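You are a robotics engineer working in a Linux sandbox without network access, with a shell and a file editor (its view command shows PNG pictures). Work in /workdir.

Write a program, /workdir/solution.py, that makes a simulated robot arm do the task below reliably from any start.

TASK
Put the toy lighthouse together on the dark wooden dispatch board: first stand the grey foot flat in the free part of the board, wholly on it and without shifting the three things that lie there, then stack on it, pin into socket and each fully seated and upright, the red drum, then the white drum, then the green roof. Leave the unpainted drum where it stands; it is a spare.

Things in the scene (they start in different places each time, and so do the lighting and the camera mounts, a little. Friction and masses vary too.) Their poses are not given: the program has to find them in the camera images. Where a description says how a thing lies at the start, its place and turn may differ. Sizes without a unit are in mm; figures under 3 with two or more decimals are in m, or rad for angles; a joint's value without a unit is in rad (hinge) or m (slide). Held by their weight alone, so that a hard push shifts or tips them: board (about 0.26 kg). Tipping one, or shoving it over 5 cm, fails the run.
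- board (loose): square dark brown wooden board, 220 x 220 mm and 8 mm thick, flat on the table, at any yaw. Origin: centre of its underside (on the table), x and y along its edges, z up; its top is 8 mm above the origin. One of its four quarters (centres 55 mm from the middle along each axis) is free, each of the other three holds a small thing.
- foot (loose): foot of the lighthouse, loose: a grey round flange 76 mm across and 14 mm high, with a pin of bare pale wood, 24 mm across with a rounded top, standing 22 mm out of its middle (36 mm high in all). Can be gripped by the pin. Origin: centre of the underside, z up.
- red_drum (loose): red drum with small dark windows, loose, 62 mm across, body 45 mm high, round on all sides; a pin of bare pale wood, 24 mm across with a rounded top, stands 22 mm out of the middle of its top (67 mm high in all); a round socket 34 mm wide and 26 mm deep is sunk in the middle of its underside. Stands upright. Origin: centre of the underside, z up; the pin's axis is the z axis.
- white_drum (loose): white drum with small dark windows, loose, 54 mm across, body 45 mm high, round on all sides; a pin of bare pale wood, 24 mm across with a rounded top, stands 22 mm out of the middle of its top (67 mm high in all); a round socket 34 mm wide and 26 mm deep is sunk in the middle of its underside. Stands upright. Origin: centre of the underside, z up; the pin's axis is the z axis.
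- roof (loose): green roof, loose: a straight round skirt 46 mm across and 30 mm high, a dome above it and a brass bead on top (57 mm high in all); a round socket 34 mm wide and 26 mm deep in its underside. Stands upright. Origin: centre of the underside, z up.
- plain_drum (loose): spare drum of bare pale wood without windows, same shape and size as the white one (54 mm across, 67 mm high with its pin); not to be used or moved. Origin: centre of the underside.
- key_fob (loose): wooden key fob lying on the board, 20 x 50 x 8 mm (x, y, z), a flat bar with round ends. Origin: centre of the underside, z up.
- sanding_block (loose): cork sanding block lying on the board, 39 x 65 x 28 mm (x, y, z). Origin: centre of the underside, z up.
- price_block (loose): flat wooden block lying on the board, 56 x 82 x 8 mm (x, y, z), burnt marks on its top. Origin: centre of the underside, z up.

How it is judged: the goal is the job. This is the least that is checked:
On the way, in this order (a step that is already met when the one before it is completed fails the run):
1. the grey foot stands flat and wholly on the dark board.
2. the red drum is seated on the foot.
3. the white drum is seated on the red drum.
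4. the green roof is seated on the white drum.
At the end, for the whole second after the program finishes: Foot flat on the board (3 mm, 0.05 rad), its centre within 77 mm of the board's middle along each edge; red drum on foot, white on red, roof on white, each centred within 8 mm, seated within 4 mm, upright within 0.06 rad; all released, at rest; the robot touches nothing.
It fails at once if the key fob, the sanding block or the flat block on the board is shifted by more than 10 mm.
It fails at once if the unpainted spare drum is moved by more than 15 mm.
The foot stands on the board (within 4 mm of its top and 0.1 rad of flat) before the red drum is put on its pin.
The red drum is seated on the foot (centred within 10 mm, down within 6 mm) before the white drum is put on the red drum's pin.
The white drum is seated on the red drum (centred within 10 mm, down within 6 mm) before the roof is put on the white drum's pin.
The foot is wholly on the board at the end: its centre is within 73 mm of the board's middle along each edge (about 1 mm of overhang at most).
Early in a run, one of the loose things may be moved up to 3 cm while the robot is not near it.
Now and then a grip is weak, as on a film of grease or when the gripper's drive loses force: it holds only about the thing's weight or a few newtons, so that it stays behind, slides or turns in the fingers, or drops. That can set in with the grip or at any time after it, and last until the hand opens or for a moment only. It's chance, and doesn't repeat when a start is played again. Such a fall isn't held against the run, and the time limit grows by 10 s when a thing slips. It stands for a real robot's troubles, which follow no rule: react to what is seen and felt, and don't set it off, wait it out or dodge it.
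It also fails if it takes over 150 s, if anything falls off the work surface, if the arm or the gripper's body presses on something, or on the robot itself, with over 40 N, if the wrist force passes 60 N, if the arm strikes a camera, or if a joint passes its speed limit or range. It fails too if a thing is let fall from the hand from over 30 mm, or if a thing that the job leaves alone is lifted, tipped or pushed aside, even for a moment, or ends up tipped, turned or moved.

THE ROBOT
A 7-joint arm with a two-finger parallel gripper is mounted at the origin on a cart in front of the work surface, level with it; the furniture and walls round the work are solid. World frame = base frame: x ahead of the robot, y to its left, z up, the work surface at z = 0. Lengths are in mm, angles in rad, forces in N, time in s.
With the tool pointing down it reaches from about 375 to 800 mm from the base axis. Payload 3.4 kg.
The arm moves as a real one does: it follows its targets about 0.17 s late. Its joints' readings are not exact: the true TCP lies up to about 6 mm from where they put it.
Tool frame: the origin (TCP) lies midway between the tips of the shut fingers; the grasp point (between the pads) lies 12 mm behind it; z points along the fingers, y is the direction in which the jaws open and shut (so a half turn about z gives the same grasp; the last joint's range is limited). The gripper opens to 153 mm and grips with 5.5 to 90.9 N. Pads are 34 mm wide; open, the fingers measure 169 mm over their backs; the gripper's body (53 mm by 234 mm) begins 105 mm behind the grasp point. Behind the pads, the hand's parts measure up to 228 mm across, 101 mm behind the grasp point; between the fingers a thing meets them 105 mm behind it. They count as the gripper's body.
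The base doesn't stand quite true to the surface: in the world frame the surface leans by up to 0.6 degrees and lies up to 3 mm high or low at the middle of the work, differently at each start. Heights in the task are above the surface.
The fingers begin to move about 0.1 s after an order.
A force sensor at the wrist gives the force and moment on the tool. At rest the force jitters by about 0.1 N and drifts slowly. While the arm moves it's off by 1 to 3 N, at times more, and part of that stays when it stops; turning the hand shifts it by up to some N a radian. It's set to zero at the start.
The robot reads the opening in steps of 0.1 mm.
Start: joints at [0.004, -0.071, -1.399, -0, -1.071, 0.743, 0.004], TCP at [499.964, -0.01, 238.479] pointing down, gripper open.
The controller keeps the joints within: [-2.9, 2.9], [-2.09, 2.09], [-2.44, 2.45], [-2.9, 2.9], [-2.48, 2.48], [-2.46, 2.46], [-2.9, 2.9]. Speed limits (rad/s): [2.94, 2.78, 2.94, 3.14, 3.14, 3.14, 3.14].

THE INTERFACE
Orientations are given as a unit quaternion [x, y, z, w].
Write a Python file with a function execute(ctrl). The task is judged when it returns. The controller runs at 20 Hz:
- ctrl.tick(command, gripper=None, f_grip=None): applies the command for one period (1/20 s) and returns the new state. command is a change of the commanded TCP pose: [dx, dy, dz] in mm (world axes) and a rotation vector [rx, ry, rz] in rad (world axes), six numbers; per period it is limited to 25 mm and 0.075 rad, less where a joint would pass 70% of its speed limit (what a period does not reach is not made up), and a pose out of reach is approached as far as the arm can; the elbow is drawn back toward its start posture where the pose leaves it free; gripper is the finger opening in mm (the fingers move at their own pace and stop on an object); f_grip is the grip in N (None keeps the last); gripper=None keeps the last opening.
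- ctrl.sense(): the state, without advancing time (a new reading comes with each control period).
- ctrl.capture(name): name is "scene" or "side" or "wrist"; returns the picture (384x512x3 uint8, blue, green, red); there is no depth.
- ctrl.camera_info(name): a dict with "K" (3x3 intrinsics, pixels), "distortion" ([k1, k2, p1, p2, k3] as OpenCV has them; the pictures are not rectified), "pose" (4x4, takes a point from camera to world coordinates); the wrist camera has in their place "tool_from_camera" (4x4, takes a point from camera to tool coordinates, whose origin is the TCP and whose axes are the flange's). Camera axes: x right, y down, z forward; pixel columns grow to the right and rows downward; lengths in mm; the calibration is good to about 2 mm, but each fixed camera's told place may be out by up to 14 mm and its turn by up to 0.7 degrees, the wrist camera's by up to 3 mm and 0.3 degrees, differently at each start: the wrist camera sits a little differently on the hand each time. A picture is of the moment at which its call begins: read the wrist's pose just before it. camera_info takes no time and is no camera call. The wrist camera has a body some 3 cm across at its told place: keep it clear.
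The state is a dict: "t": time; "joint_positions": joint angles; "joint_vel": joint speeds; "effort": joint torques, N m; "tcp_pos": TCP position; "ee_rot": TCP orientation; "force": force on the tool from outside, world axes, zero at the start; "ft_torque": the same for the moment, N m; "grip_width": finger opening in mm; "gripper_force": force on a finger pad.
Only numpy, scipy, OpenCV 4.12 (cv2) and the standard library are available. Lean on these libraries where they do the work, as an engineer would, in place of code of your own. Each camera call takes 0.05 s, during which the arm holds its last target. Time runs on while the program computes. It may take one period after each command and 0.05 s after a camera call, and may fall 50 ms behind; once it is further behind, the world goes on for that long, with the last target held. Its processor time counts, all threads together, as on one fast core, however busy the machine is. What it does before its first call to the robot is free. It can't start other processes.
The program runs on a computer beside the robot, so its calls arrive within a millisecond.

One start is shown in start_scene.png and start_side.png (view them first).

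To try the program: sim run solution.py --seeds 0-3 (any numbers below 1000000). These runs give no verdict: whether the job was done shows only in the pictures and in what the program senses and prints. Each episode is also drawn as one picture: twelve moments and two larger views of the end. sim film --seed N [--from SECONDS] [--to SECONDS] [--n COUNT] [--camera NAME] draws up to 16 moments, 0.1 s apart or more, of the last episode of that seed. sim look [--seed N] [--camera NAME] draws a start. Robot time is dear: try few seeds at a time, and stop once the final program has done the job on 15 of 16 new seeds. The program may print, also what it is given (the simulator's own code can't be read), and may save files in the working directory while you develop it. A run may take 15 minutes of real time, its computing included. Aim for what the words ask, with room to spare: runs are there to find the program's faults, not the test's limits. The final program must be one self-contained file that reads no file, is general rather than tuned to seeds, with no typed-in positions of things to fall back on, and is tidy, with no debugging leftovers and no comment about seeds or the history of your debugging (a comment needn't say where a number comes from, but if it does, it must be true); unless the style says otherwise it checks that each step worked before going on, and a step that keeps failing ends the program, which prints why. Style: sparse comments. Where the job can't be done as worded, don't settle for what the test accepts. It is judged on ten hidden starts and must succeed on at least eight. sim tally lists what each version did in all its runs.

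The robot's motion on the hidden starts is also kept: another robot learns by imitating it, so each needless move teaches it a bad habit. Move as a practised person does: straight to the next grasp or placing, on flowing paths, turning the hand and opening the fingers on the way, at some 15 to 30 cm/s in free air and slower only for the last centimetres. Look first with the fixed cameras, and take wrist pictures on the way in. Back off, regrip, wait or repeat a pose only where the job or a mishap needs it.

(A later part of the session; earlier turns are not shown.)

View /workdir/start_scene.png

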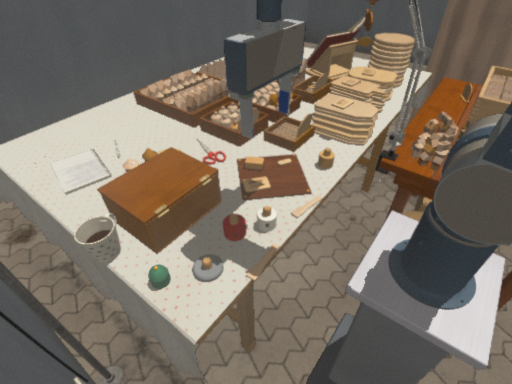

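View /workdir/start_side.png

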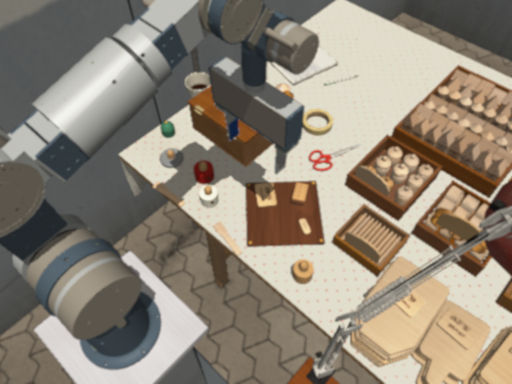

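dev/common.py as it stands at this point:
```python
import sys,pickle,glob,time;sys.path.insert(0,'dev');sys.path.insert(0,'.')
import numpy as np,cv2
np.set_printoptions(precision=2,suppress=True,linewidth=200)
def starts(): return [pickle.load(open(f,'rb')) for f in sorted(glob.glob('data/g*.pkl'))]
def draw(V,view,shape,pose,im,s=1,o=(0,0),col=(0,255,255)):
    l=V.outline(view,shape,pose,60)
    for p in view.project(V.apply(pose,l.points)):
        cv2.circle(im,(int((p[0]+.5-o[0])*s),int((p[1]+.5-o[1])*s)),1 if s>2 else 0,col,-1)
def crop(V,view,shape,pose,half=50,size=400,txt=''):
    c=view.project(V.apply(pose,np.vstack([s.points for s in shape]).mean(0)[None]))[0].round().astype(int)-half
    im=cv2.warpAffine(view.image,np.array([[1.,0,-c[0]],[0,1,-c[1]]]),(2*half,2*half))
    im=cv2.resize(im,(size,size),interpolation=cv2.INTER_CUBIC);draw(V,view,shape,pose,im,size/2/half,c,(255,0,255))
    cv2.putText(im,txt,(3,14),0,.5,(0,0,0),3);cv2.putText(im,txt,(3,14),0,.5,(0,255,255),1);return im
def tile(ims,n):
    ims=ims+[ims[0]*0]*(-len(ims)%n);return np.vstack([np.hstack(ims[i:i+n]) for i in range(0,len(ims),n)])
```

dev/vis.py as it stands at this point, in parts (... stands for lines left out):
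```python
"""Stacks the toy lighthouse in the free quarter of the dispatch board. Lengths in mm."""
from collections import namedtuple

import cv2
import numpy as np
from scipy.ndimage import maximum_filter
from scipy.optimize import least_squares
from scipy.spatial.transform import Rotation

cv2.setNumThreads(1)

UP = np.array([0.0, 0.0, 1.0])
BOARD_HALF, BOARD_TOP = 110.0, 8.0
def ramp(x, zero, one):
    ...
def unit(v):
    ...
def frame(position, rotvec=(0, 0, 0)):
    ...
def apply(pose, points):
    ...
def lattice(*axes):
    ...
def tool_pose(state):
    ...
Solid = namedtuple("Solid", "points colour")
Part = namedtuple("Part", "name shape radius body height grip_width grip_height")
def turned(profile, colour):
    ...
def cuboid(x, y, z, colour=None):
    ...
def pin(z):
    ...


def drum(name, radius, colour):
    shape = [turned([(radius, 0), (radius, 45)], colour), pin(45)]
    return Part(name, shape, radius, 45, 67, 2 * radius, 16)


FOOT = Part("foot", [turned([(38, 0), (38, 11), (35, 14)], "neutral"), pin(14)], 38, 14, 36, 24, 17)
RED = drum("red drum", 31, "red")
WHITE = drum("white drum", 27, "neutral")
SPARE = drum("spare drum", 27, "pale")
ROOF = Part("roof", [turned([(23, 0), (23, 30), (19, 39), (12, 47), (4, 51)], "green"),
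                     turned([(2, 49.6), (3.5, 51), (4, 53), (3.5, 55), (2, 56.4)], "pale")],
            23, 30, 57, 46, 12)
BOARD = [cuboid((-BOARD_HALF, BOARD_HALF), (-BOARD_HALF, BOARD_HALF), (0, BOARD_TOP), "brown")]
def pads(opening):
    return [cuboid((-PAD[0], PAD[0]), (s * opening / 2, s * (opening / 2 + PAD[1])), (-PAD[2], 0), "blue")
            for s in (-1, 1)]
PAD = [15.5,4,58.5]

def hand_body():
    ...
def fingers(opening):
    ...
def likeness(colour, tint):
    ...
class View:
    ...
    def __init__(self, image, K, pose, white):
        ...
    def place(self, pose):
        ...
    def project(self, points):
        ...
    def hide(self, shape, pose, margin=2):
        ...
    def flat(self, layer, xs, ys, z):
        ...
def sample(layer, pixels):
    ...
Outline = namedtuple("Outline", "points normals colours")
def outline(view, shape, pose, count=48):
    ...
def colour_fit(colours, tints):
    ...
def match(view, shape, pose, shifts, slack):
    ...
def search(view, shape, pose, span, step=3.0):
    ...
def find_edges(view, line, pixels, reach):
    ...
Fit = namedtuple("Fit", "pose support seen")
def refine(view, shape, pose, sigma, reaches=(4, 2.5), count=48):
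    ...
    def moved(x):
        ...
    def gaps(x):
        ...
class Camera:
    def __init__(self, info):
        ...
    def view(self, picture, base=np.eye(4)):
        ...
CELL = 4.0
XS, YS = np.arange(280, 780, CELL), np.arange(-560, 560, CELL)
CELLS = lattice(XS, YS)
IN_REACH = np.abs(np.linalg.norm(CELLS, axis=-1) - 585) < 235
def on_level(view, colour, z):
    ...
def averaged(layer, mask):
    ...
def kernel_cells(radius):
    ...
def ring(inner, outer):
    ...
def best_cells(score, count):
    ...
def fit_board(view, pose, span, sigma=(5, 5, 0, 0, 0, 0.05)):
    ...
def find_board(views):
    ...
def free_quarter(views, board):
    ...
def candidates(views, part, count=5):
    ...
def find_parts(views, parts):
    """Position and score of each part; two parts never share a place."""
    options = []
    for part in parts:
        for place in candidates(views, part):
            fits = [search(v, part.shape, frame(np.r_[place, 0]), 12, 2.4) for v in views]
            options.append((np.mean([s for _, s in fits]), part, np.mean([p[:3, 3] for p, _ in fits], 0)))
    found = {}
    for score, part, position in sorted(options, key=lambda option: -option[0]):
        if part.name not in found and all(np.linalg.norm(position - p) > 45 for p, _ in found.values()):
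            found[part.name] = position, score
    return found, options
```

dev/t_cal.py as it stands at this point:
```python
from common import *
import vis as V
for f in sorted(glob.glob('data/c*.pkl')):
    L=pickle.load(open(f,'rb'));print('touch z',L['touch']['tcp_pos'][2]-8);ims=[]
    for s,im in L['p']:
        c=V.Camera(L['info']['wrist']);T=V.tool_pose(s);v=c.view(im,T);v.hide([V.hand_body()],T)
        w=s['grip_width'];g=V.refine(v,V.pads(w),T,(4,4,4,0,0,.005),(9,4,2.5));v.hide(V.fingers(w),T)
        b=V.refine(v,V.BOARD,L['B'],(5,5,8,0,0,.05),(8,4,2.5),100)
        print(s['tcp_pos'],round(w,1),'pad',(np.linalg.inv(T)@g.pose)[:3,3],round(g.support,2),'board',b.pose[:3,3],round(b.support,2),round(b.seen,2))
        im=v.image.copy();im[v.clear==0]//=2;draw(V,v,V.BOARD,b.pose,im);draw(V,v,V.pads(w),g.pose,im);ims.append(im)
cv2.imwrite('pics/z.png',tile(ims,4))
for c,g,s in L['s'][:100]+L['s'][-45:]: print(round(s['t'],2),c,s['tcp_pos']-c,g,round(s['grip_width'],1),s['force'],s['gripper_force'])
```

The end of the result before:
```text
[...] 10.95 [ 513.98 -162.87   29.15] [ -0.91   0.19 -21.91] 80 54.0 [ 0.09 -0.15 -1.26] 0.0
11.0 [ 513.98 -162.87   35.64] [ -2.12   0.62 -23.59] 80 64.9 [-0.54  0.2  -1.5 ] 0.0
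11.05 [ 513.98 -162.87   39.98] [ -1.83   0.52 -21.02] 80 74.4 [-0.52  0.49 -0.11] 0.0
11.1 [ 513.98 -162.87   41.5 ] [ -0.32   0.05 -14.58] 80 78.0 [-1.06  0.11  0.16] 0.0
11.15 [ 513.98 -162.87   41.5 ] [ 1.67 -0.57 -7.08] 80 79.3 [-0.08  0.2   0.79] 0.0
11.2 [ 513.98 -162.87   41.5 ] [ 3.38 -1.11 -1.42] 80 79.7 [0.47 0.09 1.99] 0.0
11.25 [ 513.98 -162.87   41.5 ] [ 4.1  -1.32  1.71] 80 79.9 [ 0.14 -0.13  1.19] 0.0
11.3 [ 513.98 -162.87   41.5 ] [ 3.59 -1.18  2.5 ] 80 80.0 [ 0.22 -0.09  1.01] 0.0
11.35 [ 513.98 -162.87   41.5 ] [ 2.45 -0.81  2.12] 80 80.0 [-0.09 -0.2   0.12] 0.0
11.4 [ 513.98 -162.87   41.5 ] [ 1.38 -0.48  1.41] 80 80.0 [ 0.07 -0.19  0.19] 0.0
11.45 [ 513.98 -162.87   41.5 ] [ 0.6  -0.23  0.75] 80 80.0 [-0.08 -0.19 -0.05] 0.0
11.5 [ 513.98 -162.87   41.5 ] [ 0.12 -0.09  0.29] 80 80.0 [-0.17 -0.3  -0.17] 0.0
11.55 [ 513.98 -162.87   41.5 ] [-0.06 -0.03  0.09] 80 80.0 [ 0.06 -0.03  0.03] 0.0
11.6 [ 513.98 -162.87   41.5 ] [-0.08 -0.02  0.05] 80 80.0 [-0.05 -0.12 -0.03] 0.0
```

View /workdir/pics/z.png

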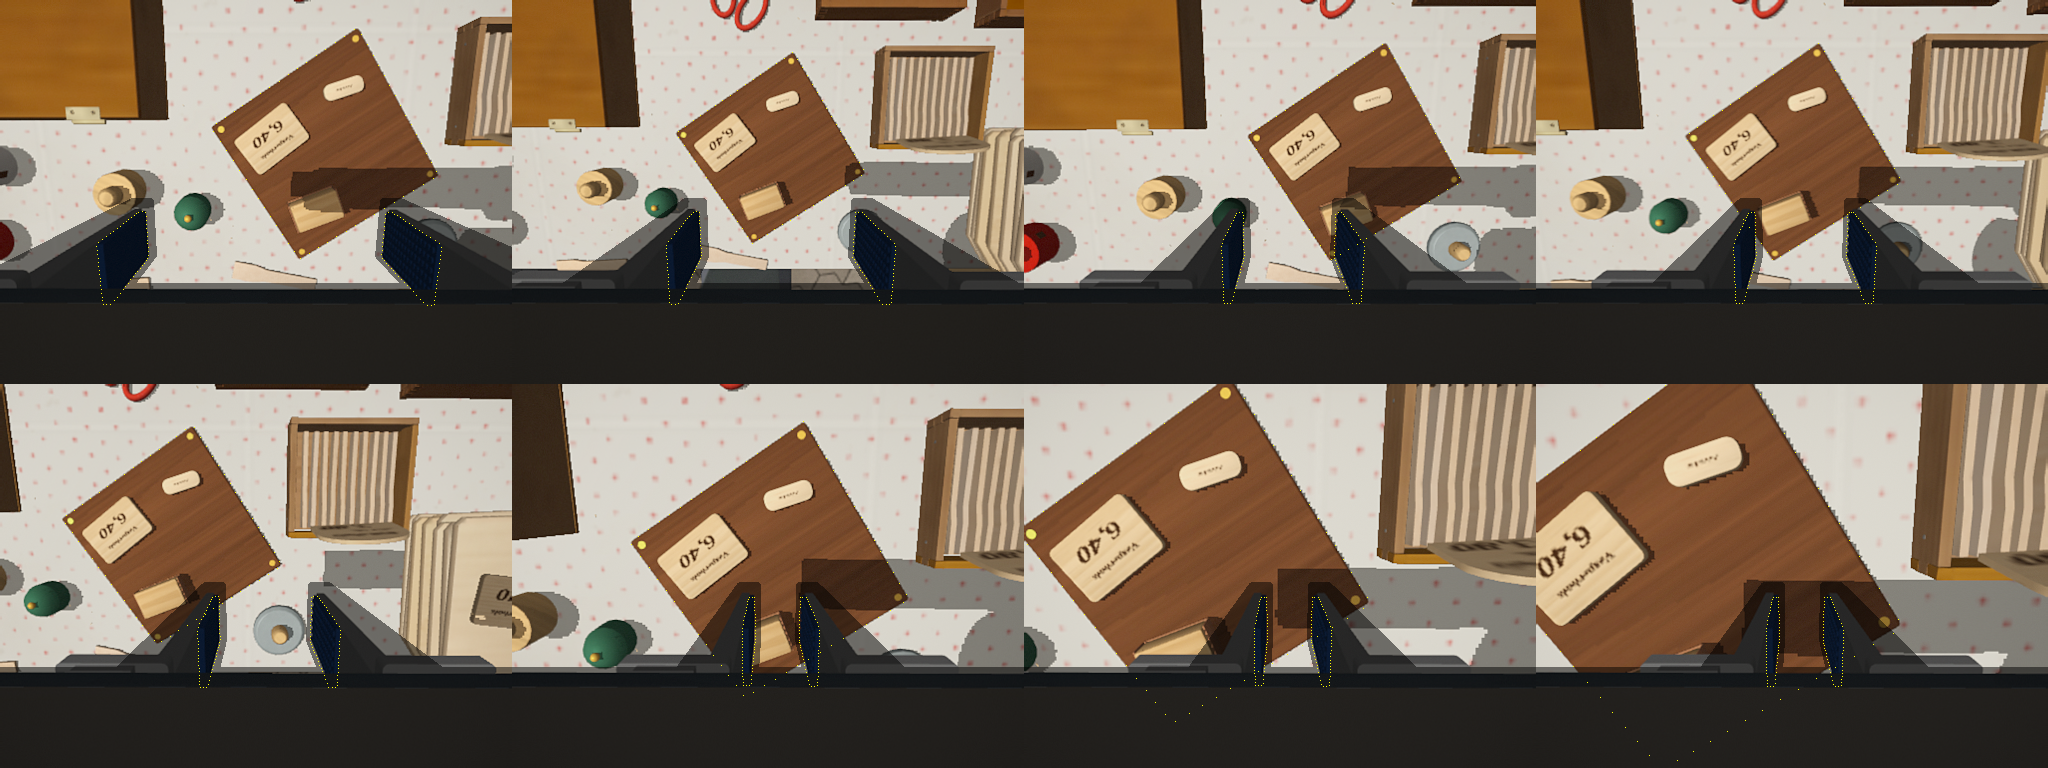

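```bash
cd /workdir; python3 - <<'E'
s=open('dev/vis.py').read()
s=s.replace('''    return [cuboid((-PAD[0], PAD[0]), (s * opening / 2, s * (opening / 2 + PAD[1])), (-PAD[2], 0), "blue")
            for s in (-1, 1)]
PAD = [15.5,4,58.5]
''','''    return [cuboid((-15.2, 15.2), (s * (opening / 2 - 0.7), s * (opening / 2 + 3.2)), (-61.7, -4.3), "blue")
            for s in (-1, 1)]
''')
s=s.replace("from scipy.ndimage import maximum_filter\n","from scipy.integrate import cumulative_trapezoid\nfrom scipy.ndimage import grey_closing, map_coordinates, maximum_filter\n")
s=s.replace("    return found, options\n","    return found\n")
s=s.replace('"neutral"), pin(14)], 38, 14, 36, 24, 17)','"neutral"), pin(14)], 38, 14, 36, 24, 20)')
s=s.replace("2 * radius, 16)","2 * radius, 18)").replace("23, 30, 57, 46, 12)","23, 30, 57, 46, 13)")
s+='''

def clutter_heights(views):
    """Upper bound on the height of what stands in each cell: space is empty where cloth shows through it."""
    heights = np.full(CELLS.shape[:2], TALLEST, np.float32)
    for view in views:
        cloth = ((likeness("neutral", view.tint) > 0.5) & (view.clear > 0)).astype(np.uint8)
        cloth = cv2.morphologyEx(cloth, cv2.MORPH_CLOSE, np.ones((3, 3))) * view.clear
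        for z in np.arange(0, TALLEST, 10):
            heights = np.where(view.flat(cloth, XS, YS, z), np.minimum(heights, z), heights)
    return grey_closing(heights, 5)


def disc(position, radius):
    return np.linalg.norm(CELLS - position[:2], axis=-1) < radius


# ---------------------------------------------------------------- motion

PERIOD = 0.05
SPEED, LIFT_SPEED, CREEP_SPEED, ACCELERATION = 260.0, 200.0, 14.0, 850.0
GRIP_FORCE = 15.0
TALLEST = 135.0
HEADROOM = 12.0


class Mishap(Exception):
    pass


class Stroke:
    """A smooth change of (x, y, z, yaw) over time."""

    def __init__(self, change, speed=SPEED, braking=ACCELERATION, start=0.0):
        self.change, self.start = np.asarray(change, float), start
        self.length = max(np.linalg.norm(self.change * (1, 1, 1, 200)), 0.01)
        speed = min(speed, np.sqrt(4 * self.length / np.pi / (1 / ACCELERATION + 1 / braking)))
        rise, fall = np.pi * speed / 2 / ACCELERATION, np.pi * speed / 2 / braking
        self.duration = self.length / speed + (rise + fall) / 2
        self.times = np.linspace(0, self.duration, 80)
        pace = ramp(self.times, 0, rise) * ramp(self.times, self.duration, self.duration - fall)
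        run = cumulative_trapezoid(np.sin(np.pi / 2 * pace) ** 2, initial=0)
        self.shares = run / run[-1]

    @property
    def end(self):
        return self.start + self.duration

    def share(self, t):
        return np.interp(t - self.start, self.times, self.shares)

    def at(self, t):
        return np.multiply.outer(self.share(t), self.change)


class Route:
    """Up, across and down, overlapping as far as floor (the least height along the way) allows."""

    def __init__(self, origin, goal, floor):
        self.origin, self.goal = origin.copy(), goal.copy()
        top = max(floor.max() + 6, origin[2], goal[2])
        self.up = Stroke((0, 0, top - origin[2], 0), LIFT_SPEED)
        self.across = Stroke((goal - origin) * (1, 1, 0, 1))
        self.down = Stroke((0, 0, goal[2] - top, 0), LIFT_SPEED, 300.0, start=1e3)
        times = np.arange(0, self.up.duration + self.across.duration + self.down.duration, PERIOD / 2)

        def is_clear():
            share = self.across.share(times)
            under_way = np.minimum(share, 1 - share) * self.across.length > 2
            least = np.interp(share, np.linspace(0, 1, len(floor)), floor)
            return (self.at(times)[:, 2] >= least)[under_way].all()

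        while not is_clear():
            self.across.start += PERIOD
        self.down.start = max(self.up.end - 0.1, self.across.end - self.down.duration, 0)
        while not is_clear():
            self.down.start += PERIOD
        self.end = max(self.down.end, self.across.end)
        self.gate = times[self.at(times)[:, 2] >= floor[-1] - HEADROOM / 2].max(initial=0)

    def at(self, t):
        return self.origin + self.up.at(t) + self.across.at(t) + self.down.at(t)


def footprint(opening, held=None):
    """Lowest points of the hand and its load, as (x, y, height) from the TCP at zero yaw."""
    points = [lattice((-27, 0, 27), np.linspace(-117, 117, 14), [113])]
    for side in (-1, 1):
        points.append(lattice((-17, 0, 17), side * (opening / 2 + np.array([0, 8])), [0]))
        points.append(lattice((-17, 0, 17), [side * (opening / 2 + 14)], [45]))
    if held:
        points.append(turned([(held.radius, -held.grip_height), (held.radius / 2, -held.grip_height)], None).points[::2])
    return np.vstack([p.reshape(-1, 3) for p in points])


def least_heights(heights, points, targets, margin):
    """The TCP height at each (x, y, z, yaw) target at which the footprint would touch something."""
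    grown = cv2.dilate(heights, ring(0, margin + 1).astype(np.uint8))
    spots = (targets[:, 0] + 1j * targets[:, 1])[:, None] + np.outer(np.exp(1j * targets[:, 3]), points[:, 0] + 1j * points[:, 1])
    under = map_coordinates(grown, [(spots.real - XS[0]) / CELL, (spots.imag - YS[0]) / CELL], order=0, mode="nearest")
    return (under - points[:, 2]).max(1)


def best_yaw(heights, points, position, present):
    """The yaw that leaves the hand most room at a position, for the least turning."""
    yaws = np.r_[present, np.linspace(-1.5, 1.5, 31)]
    targets = np.c_[np.tile(position, (len(yaws), 1)), yaws]
    cost = np.abs(yaws - present) + 0.5 * np.abs(yaws)
    for margin, weight in ((0, 20), (4, 10), (8, 4), (12, 2), (20, 0.6)):
        cost += weight * ramp(least_heights(heights, points, targets, margin) - position[2], -8, 2)
    return yaws[cost.argmin()]


class Arm:
    def __init__(self, ctrl):
        self.ctrl = ctrl
        self.camera = Camera(ctrl.camera_info("wrist"))
        self.state = ctrl.sense()
        self.target = np.r_[self.state["tcp_pos"], 0.0]
        self.opening = self.state["grip_width"]

    @property
    def pose(self):
        return tool_pose(self.state)

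    def command(self, target):
        step = target - self.target
        step /= max(1, np.linalg.norm(step[:3]) / 24, abs(step[3]) / 0.07)
        self.state = self.ctrl.tick(np.r_[step[:3], 0, 0, step[3]], self.opening, GRIP_FORCE)
        self.target = self.target + step

    def look(self, mask_fingers=True):
        self.state = self.ctrl.sense()
        view = self.camera.view(self.ctrl.capture("wrist"), self.pose)
        view.hide([hand_body()] + (fingers(self.state["grip_width"]) if mask_fingers else []), self.pose)
        return view

    def calibrate_camera(self):
        """Corrects the camera's place on the hand from where it sees the pads; returns that picture."""
        view = self.look(mask_fingers=False)
        opening = self.state["grip_width"]
        fit = refine(view, pads(opening), self.pose, (4, 4, 4, 0, 0, 0), (9, 4, 2.5))
        if fit.support > 0.6:
            self.camera.pose = np.linalg.inv(fit.pose) @ view.pose
            view.place(self.pose @ self.camera.pose)
        view.hide(fingers(opening), self.pose)
        return view

    def move_fingers(self, opening):
        self.opening = opening
        for tick in range(30):
            before = self.state["grip_width"]
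            self.command(self.target)
            width = self.state["grip_width"]
            if abs(width - opening) < 4 or (tick > 3 and abs(width - before) < 0.25):
                return

    def follow(self, route, opening=None, watch=None, feel=None):
        """Runs a route. watch(view) gives a better goal or None; the route's gate waits for one."""
        clock, rate, elapsed, next_look = 0.0, 1.0, 0.0, 0.3
        goal, corrections, sighted, misses = route.goal, [], watch is None, 0
        skipped, mishap = False, None
        while True:
            settled = max([c.end for c in corrections], default=0) - elapsed
            if clock >= route.end and settled <= 0:
                return
            waiting = clock < route.gate and (not sighted or settled > route.gate - clock + 0.1)
            wanted = 0 if mishap else min(1, (route.gate - clock) / 0.25) if waiting else 1
            rate = max(wanted, rate - 0.25) if mishap else min(wanted, rate + 0.2)
            if mishap and rate == 0:
                raise mishap
            looking = watch and not mishap and elapsed >= next_look and clock < route.end - 0.3
            # A picture holds the arm for a period, which the periods on either side make up.
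            step = PERIOD * (1 + 0.5 * skipped + 0.5 * bool(looking))
            clock, elapsed, skipped = clock + rate * step, elapsed + step, bool(looking)
            if opening and clock >= route.across.start:
                self.opening = opening
            self.command(route.at(clock) + sum(c.at(elapsed) for c in corrections))
            try:
                if feel and not mishap:
                    feel()
                if looking:
                    next_look = elapsed + 0.35
                    better = watch(self.look())
                    if better is not None:
                        sighted = True
                        corrections.append(Stroke(better - goal, 120.0, 400.0, elapsed))
                        goal = better
                    elif not sighted and route.gate - clock < 0.1:
                        misses += 1
                        if misses > 2:
                            raise Mishap("the wrist camera does not see the goal")
            except Mishap as error:
                mishap = error

    def lower_until_touch(self, place, lowest, feel):
        """Creeps down over place until the load is borne; False if it isn't by the height lowest."""
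        free = self.state["force"][2]
        while self.state["force"][2] - free < 2.5:
            if self.state["tcp_pos"][2] < lowest:
                return False
            drift = np.clip(0.15 * (place[:2] - self.state["tcp_pos"][:2]), -0.3, 0.3)
            self.command(self.target + np.r_[drift, -CREEP_SPEED * PERIOD, 0])
            feel()
        self.command(np.r_[self.target[:2], self.state["tcp_pos"][2] - 0.8, self.target[3]])
        return True


# ---------------------------------------------------------------- the job

ORDER = (FOOT, RED, WHITE, ROOF)
PARTS = ORDER + (SPARE,)
ATTEMPTS = 4


def in_sight(view, shape, pose):
    return sample(view.clear, view.project(apply(pose, outline(view, shape, pose, 16).points))[None]).mean()


def locate(view, part, position, span):
    """Position of an upright part near where it was, or None."""
    if in_sight(view, part.shape, frame(position)) < 0.5:
        return None
    pose, score = search(view, part.shape, frame(position), span, 3.0 if span > 12 else 1.5)
    fit = refine(view, part.shape, pose, (3, 3, 2, 0, 0, 0))
    return fit.pose[:3, 3] if score > 0.45 and fit.support > 0.5 and fit.seen > 0.45 else None


class Job:
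    def __init__(self, ctrl):
        self.ctrl, self.arm = ctrl, Arm(ctrl)
        self.cameras = {name: Camera(ctrl.camera_info(name)) for name in ("scene", "side")}
        self.places = {}
        self.stack = []
        self.grip = None

    def overview(self):
        views = [camera.view(self.ctrl.capture(name)) for name, camera in self.cameras.items()]
        wrist = cuboid((-70, 70), (-70, 70), (-480, -200))
        body = cuboid((-34, 34), (-122, 122), (-215, -110))
        for view in views:
            view.hide([wrist, body] + fingers(self.arm.state["grip_width"]), self.arm.pose, 5)
        return views

    def survey(self):
        views = self.overview()
        wrist = self.arm.calibrate_camera()
        fit = fit_board(wrist, find_board(views), 36, (5, 5, 4, 0, 0, 0.05))
        if fit.support < 0.6:
            raise Mishap("the board was not found")
        self.board = fit.pose
        self.level = self.board[2, 3]
        for camera, view in zip(self.cameras.values(), views):
            seen = fit_board(view, self.board, 40, (5, 5, 0, 0, 0, 0.02)).pose
            camera.pose = frame(self.board[:3, 3] - seen[:3, 3] - self.level * UP) @ camera.pose
            view.place(camera.pose)
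        self.quarter = free_quarter([wrist], self.board)
        found = find_parts(views, PARTS)
        self.clutter = clutter_heights(views)
        for part in PARTS:
            if part.name not in found:
                raise Mishap(f"the {part.name} was not found")
            self.places[part.name] = found[part.name][0] + self.level * UP
            self.clutter[disc(self.places[part.name], part.radius + 30) & (self.clutter < 100)] = 0
        self.clutter[self.on_board(20) & (self.clutter < 100)] = 0
        self.clutter[self.on_board(0)] = 0

    def on_board(self, margin):
        return np.abs((CELLS - self.board[:2, 3]) @ self.board[:2, :2]).max(-1) < BOARD_HALF + margin

    def heights(self, without=None):
        heights = self.clutter.copy()
        heights[self.on_board(0)] = BOARD_TOP + 28
        heights[disc(apply(self.board, self.quarter), 52)] = BOARD_TOP
        heights += self.level
        for part in PARTS:
            if part is not without:
                place = self.places[part.name]
                for radius, top in ((part.radius, part.body), (20 if part is ROOF else 12, part.height)):
                    np.maximum(heights, place[2] + top, out=heights, where=disc(place, radius + 2))
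        return heights

    def route(self, goal, points, held=None, least=0.0):
        way = np.linspace(self.arm.target, goal, 80)
        floor = least_heights(self.heights(held), points, way, 12) + HEADROOM
        return Route(self.arm.target, goal, np.maximum(floor, least))

    def track_neighbours(self, view, part):
        for other in PARTS:
            place = self.places[other.name]
            if other is part or other in self.stack or in_sight(view, other.shape, frame(place)) < 0.7:
                continue
            pose, score = search(view, other.shape, frame(place), 36, 4.0)
            if score > max(0.6, match(view, other.shape, frame(place), np.zeros((1, 3)), 3.2)[0] + 0.15):
                self.places[other.name] = pose[:3, 3]

    def pick(self, part):
        arm = self.arm
        opening = part.grip_width + (26 if part is FOOT else 20)
        points = footprint(opening)
        sightings = []

        def grasp(yaw):
            position = self.places[part.name] + part.grip_height * UP
            return np.r_[position, best_yaw(self.heights(part), points, position, yaw)]

        def watch(view):
            nonlocal goal
            if len(sightings) < 2:
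                self.track_neighbours(view, part)
            place = locate(view, part, self.places[part.name], 40 if len(sightings) < 2 else 9)
            if place is None:
                return None
            sightings.append(place)
            self.places[part.name] = place
            goal = grasp(goal[3]) if len(sightings) < 3 else np.r_[place + part.grip_height * UP, goal[3]]
            return goal

        def feel():
            if np.linalg.norm(arm.state["force"] - rest) > 12:
                raise Mishap("the fingers met something")

        goal, rest = grasp(arm.target[3]), arm.state["force"] * (not self.stack)
        route = self.route(goal, footprint(max(opening, arm.opening)), least=self.level + RED.height + HEADROOM)
        arm.follow(route, opening, watch, feel)
        arm.move_fingers(part.grip_width - 10)
        if abs(arm.state["grip_width"] - part.grip_width) > 4:
            raise Mishap(f"the fingers closed to {arm.state['grip_width']:.0f} mm")
        self.grip = np.linalg.inv(arm.pose) @ frame(self.places[part.name])
        self.grip[1, 3] = 0
        self.see_grip(arm.look(), part)

    def see_grip(self, view, part):
        """Updates the held part's pose in the hand."""
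        tool = self.arm.pose
        pose = tool @ self.grip
        shifts = lattice(np.arange(-6, 7, 1.5), [0], np.arange(-6, 31, 2.0)).reshape(-1, 3) @ tool[:3, :3].T
        scores = match(view, part.shape, pose, shifts, 1.5) - 0.002 * np.linalg.norm(shifts, axis=1)
        fit = refine(view, part.shape, frame(shifts[scores.argmax()]) @ pose, (2, 2, 2, 0, 0, 0))
        if fit.support > 0.4:
            self.grip = np.linalg.inv(tool) @ fit.pose
        view.hide(part.shape, tool @ self.grip, 4)

    def seat(self):
        """Where the underside of the next part belongs."""
        if not self.stack:
            return apply(self.board, self.quarter)
        return self.places[self.stack[-1].name] + self.stack[-1].body * UP

    def place(self, part):
        arm = self.arm
        points = footprint(part.grip_width, part)
        width = arm.state["grip_width"]
        yaw = best_yaw(self.heights(part), footprint(part.grip_width + 20), self.seat() + part.grip_height * UP, arm.target[3])

        def goal():
            tool = frame(UP * 0, (yaw - arm.target[3]) * UP) @ frame(UP * 0, (0, 0, arm.target[3])) @ frame(UP * 0, (0, np.pi, 0))
            return np.r_[self.seat() - tool[:3, :3] @ self.grip[:3, 3] + 3.5 * UP, yaw]

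        def watch(view):
            self.see_grip(view, part)
            if not self.stack:
                if in_sight(view, BOARD, self.board) > 0.4:
                    fit = fit_board(view, self.board, 36, (5, 5, 1, 0, 0, 0.03))
                    if fit.support > 0.7:
                        self.board = fit.pose
            else:
                top = self.stack[-1]
                place = locate(view, top, self.places[top.name], 36)
                if place is not None and np.linalg.norm((place - self.places[top.name])[:2]) > 4:
                    self.places[top.name][:2] = place[:2]
            return goal()

        def feel():
            if arm.state["grip_width"] < width - 4:
                raise Mishap("it slipped from the fingers")

        def feel_way():
            feel()
            if np.linalg.norm(arm.state["force"]) > 14:
                raise Mishap("it met something on the way")

        arm.follow(self.route(goal(), points, part, self.places[part.name][2] + part.grip_height + HEADROOM), None, watch, feel_way)
        end = goal()
        if not arm.lower_until_touch(end, end[2] - 12, feel):
            raise Mishap("nothing bore it")
        self.places[part.name] = (arm.pose @ self.grip)[:3, 3]
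        print(f"{part.name}: touch {self.places[part.name] - self.seat()}")
        arm.move_fingers(part.grip_width + 20)
        place = locate(arm.look(), part, self.places[part.name], 9)
        if place is None:
            raise Mishap("it is not seen in its place")
        error = place - self.seat()
        print(f"{part.name}: seen {error}")
        self.places[part.name] = place
        self.stack.append(part)

    def withdraw(self, height):
        goal = self.arm.target + (0, 0, max(height - self.arm.target[2], 0), 0)
        self.arm.follow(Route(self.arm.target, goal, np.full(2, goal[2] - 6)))

    def recover(self, part):
        self.arm.move_fingers(part.grip_width + 30)
        self.withdraw(230)
        found = find_parts(self.overview(), [part])
        print(found)
        self.places[part.name] = found[part.name][0] + self.level * UP

    def run(self):
        self.survey()
        for part in ORDER:
            for _ in range(ATTEMPTS):
                try:
                    self.pick(part)
                    self.place(part)
                    break
                except Mishap as mishap:
                    print(f"{part.name}: {mishap}")
                    self.recover(part)
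            else:
                raise Mishap(f"the {part.name} could not be placed")
        self.withdraw(self.places[ROOF.name][2] + ROOF.height + 25)
        print("The lighthouse stands.")


def execute(ctrl):
    try:
        Job(ctrl).run()
    except Mishap as mishap:
        print(f"Stopped: {mishap}")
'''
open('solution.py','w').write(s)
E
cat > dev/t_h.py <<'E'
from common import *
import solution as V
class C:
    def __init__(s,d): s.d=d
    def sense(s): return s.d['state']
    def capture(s,n): return s.d[n][0]
    def camera_info(s,n): return s.d[n][1]
ims=[]
for k,d in enumerate(starts()):
    j=V.Job(C(d));t=time.process_time();j.survey();t=time.process_time()-t
    H=j.heights();im=cv2.applyColorMap(np.clip(H*1.8,0,255).astype('u1'),cv2.COLORMAP_TURBO)[::-1,::-1];ims.append(cv2.resize(im,None,fx=2,fy=2,interpolation=0))
    y=[V.best_yaw(j.heights(p),V.footprint(p.grip_width+20),j.places[p.name]+p.grip_height*V.UP,0) for p in V.ORDER]
    print(k,round(t,2),j.board[:3,3],j.quarter,np.array(y),j.arm.camera.pose[:3,3])
cv2.imwrite('pics/z.png',tile(ims,3))
E
python3 dev/t_h.py
```

View /workdir/pics/z.png

```text
0 0.21 [527.59 -74.47  -6.27] [-55.  55.   8.] [ 0.   0.   0.  -0.2] [ -68.98    3.8  -206.94]
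1 0.21 [524.62 -30.51  -4.23] [-55. -55.   8.] [0. 0. 0. 0.] [ -69.49    6.54 -206.58]
2 0.21 [532.08 -87.62  -7.75] [-55. -55.   8.] [0. 0. 0. 0.] [ -69.89    6.24 -207.7 ]
3 0.21 [531.49 -75.82  -9.34] [55. 55.  8.] [0. 0. 0. 0.] [ -67.77    5.77 -206.01]
4 0.21 [549.24 -51.18  -8.65] [ 55. -55.   8.] [ 0.  -1.3  0.   0. ] [ -65.65    6.42 -208.35]
5 0.2 [555.79 -76.67  -3.58] [-55. -55.   8.] [0. 0. 0. 0.] [ -67.04    5.86 -209.62]
6 0.21 [541.34 -84.18  -4.83] [ 55. -55.   8.] [0. 0. 0. 0.] [ -67.92    6.63 -205.09]
7 0.2 [569.35 -64.61  -6.11] [-55. -55.   8.] [0. 0. 0. 0.] [ -68.02    5.18 -206.7 ]
8 0.21 [558.73 -62.16  -6.95] [-55.  55.   8.] [0.  0.  0.  0.4] [ -68.54    4.8  -206.58]
9 0.2 [540.2  -81.6   -6.38] [-55.  55.   8.] [0. 0. 0. 0.] [ -67.34    6.93 -206.36]
10 0.2 [525.94 -86.73  -5.71] [-55.  55.   8.] [ 0.   0.   0.  -0.1] [ -69.47    3.83 -208.89]
11 0.21 [542.6  -63.57  -7.38] [-55. -55.   8.] [ 0.  -0.2  0.   0. ] [ -69.95    6.78 -208.3 ]
12 0.2 [540.34 -43.1   -4.82] [-55. -55.   8.] [ 0.   0.  -0.2 -0.4] [ -66.96    5.39 -205.31]
13 0.22 [557.86 -33.78  -6.64] [ 55. -55.   8.] [ 0.   0.  -0.1 -0.2] [ -67.76    7.38 -205.86]
14 0.2 [552.68 -83.3   -5.59] [-55.  55.   8.] [0. 0. 0. 0.] [ -69.03    6.36 -206.81]
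15 0.22 [533.51 -82.69 -10.14] [-55. -55.   8.] [0. 0. 0. 0.] [ -67.44    2.89 -205.27]
```

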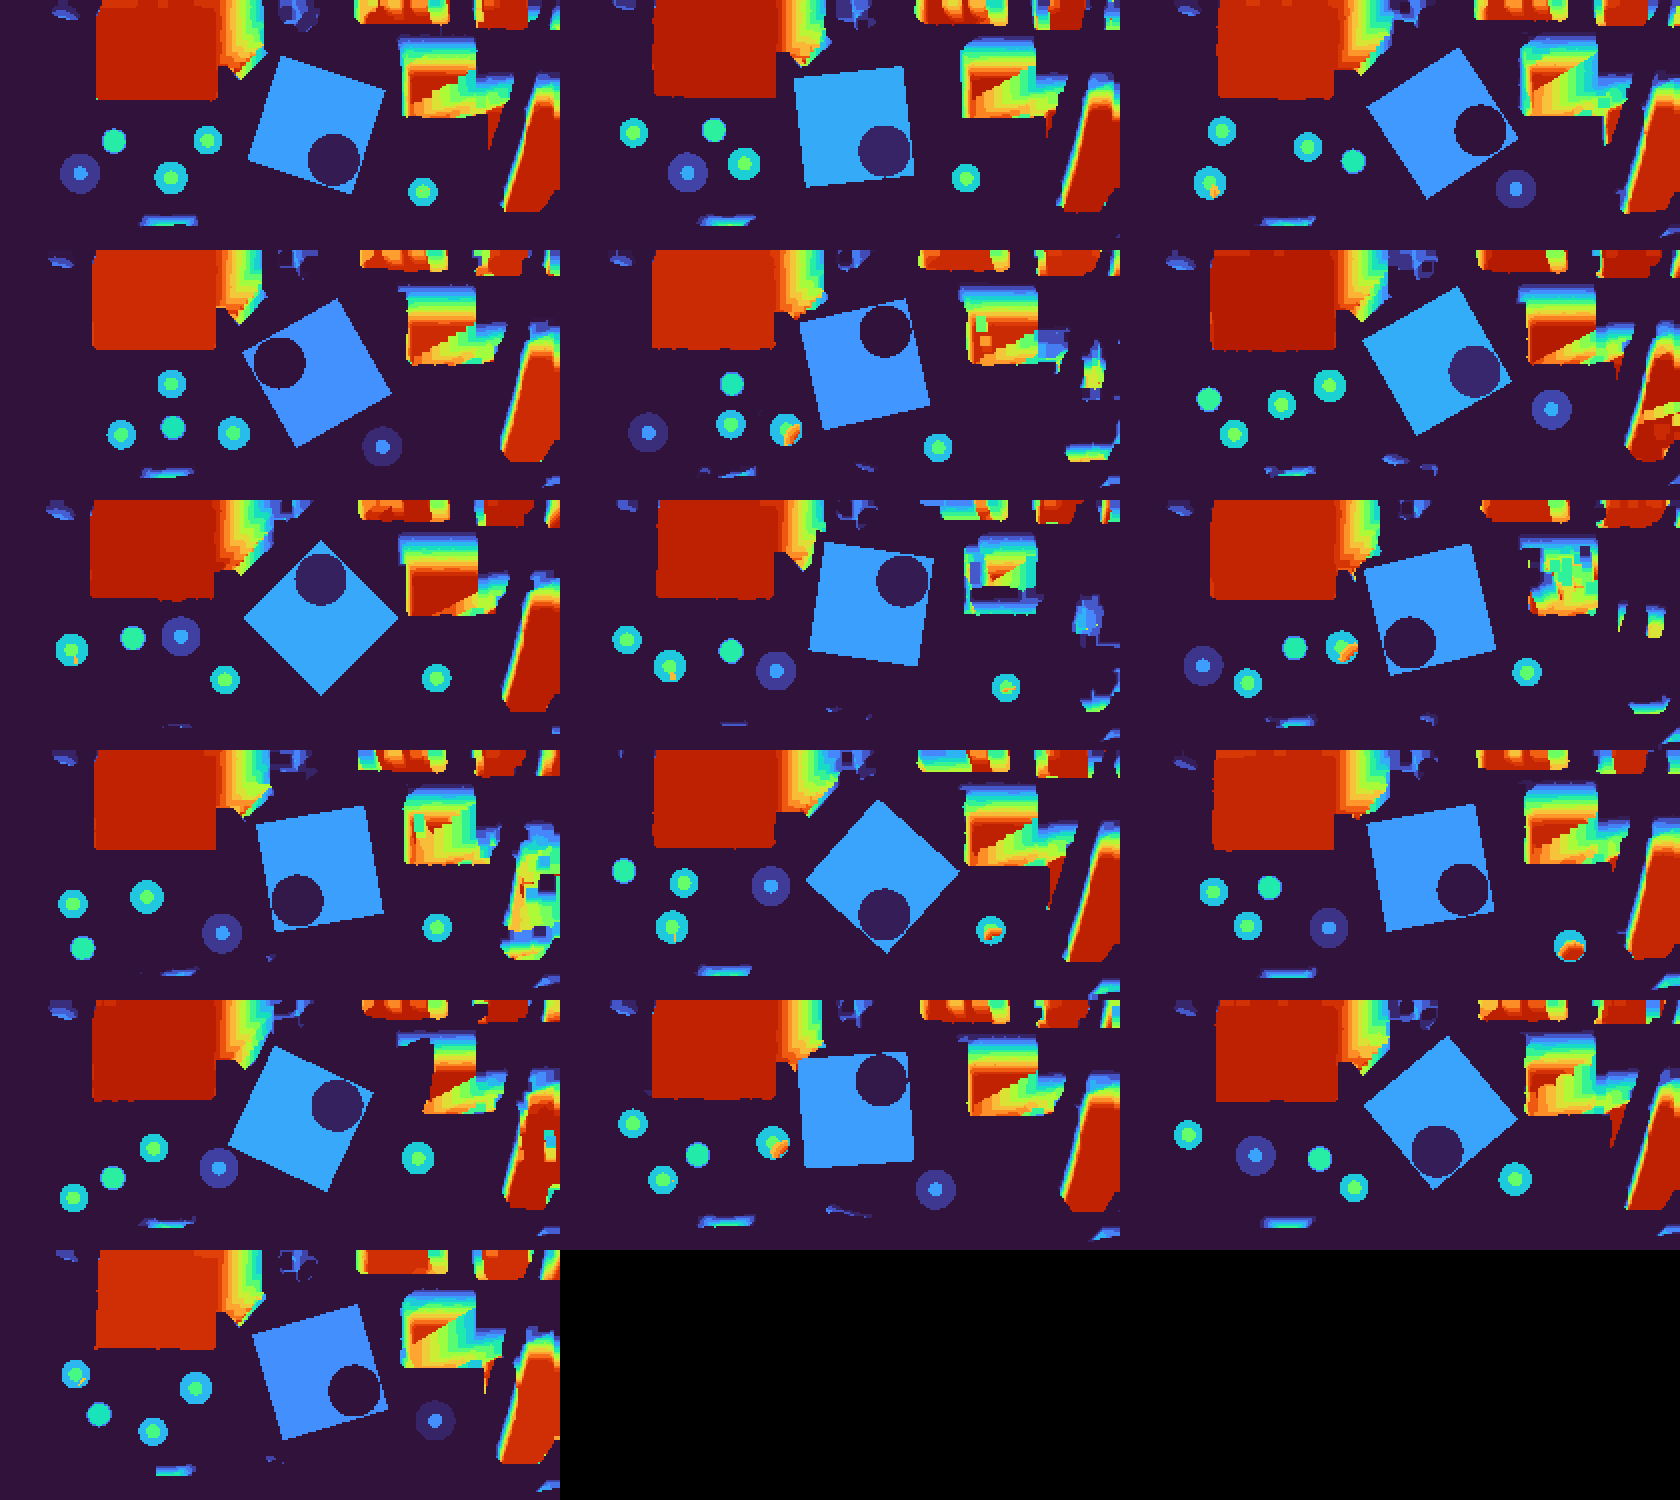

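```bash
cd /workdir; python3 - <<'E'
s=open('solution.py').read()
s=s.replace('''        cloth = ((likeness("neutral", view.tint) > 0.5) & (view.clear > 0)).astype(np.uint8)
        cloth = cv2.morphologyEx(cloth, cv2.MORPH_CLOSE, np.ones((3, 3))) * view.clear
''','''        tint = cv2.medianBlur(view.tint, 5)
        cloth = (np.hypot(tint[..., 1], tint[..., 2]) < np.where(tint[..., 0] > -0.04, 0.07, 0.13)) * view.clear
        cloth = cv2.morphologyEx(cloth, cv2.MORPH_OPEN, np.ones((4, 4)), anchor=(-1, -1))
'''.replace("(4, 4)), anchor=(-1, -1))","(3, 3)))"))
s=s.replace("    return grey_closing(heights, 5)\n","    return heights\n")
s=s.replace("clutter_heights(views)\n        for","clutter_heights(views + [wrist])\n        for")
s=s.replace('''            self.clutter[disc(self.places[part.name], part.radius + 30) & (self.clutter < 100)] = 0
''','''            self.clutter[disc(self.places[part.name], part.radius + 10)] = 0
            self.clutter[disc(self.places[part.name], part.radius + 30) & (self.clutter < 100)] = 0
''')
s=s.replace('''        self.clutter[self.on_board(0)] = 0
''','''        self.clutter[self.on_board(4)] = 0
        self.clutter = grey_closing(self.clutter, 13)
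''')
open('solution.py','w').write(s)
E
python3 dev/t_h.py
```

View /workdir/pics/z.png

```text
0 0.22 [527.59 -74.47  -6.27] [-55.  55.   8.] [ 0.   0.   0.  -0.2] [ -68.98    3.8  -206.94]
1 0.22 [524.62 -30.51  -4.23] [-55. -55.   8.] [0. 0. 0. 0.] [ -69.49    6.54 -206.58]
2 0.21 [532.08 -87.62  -7.75] [-55. -55.   8.] [0. 0. 0. 0.] [ -69.89    6.24 -207.7 ]
3 0.21 [531.49 -75.82  -9.34] [55. 55.  8.] [0. 0. 0. 0.] [ -67.77    5.77 -206.01]
4 0.21 [549.24 -51.18  -8.65] [ 55. -55.   8.] [ 0.  -0.1  0.   0. ] [ -65.65    6.42 -208.35]
5 0.21 [555.79 -76.67  -3.58] [-55. -55.   8.] [-0.2  0.   0.   0. ] [ -67.04    5.86 -209.62]
6 0.21 [541.34 -84.18  -4.83] [ 55. -55.   8.] [0. 0. 0. 0.] [ -67.92    6.63 -205.09]
7 0.21 [569.35 -64.61  -6.11] [-55. -55.   8.] [0. 0. 0. 0.] [ -68.02    5.18 -206.7 ]
8 0.22 [558.73 -62.16  -6.95] [-55.  55.   8.] [0. 0. 0. 0.] [ -68.54    4.8  -206.58]
9 0.22 [540.2  -81.6   -6.38] [-55.  55.   8.] [0. 0. 0. 0.] [ -67.34    6.93 -206.36]
10 0.22 [525.94 -86.73  -5.71] [-55.  55.   8.] [ 0.   0.   0.  -0.1] [ -69.47    3.83 -208.89]
11 0.21 [542.6  -63.57  -7.38] [-55. -55.   8.] [0.  0.6 0.  0. ] [ -69.95    6.78 -208.3 ]
12 0.21 [540.34 -43.1   -4.82] [-55. -55.   8.] [ 0.   0.  -0.2 -0.4] [ -66.96    5.39 -205.31]
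13 0.22 [557.86 -33.78  -6.64] [ 55. -55.   8.] [ 0.   0.9 -0.1 -0.2] [ -67.76    7.38 -205.86]
14 0.22 [552.68 -83.3   -5.59] [-55.  55.   8.] [0. 0. 0. 0.] [ -69.03    6.36 -206.81]
15 0.22 [533.51 -82.69 -10.14] [-55. -55.   8.] [0. 0. 0. 0.] [ -67.44    2.89 -205.27]
```

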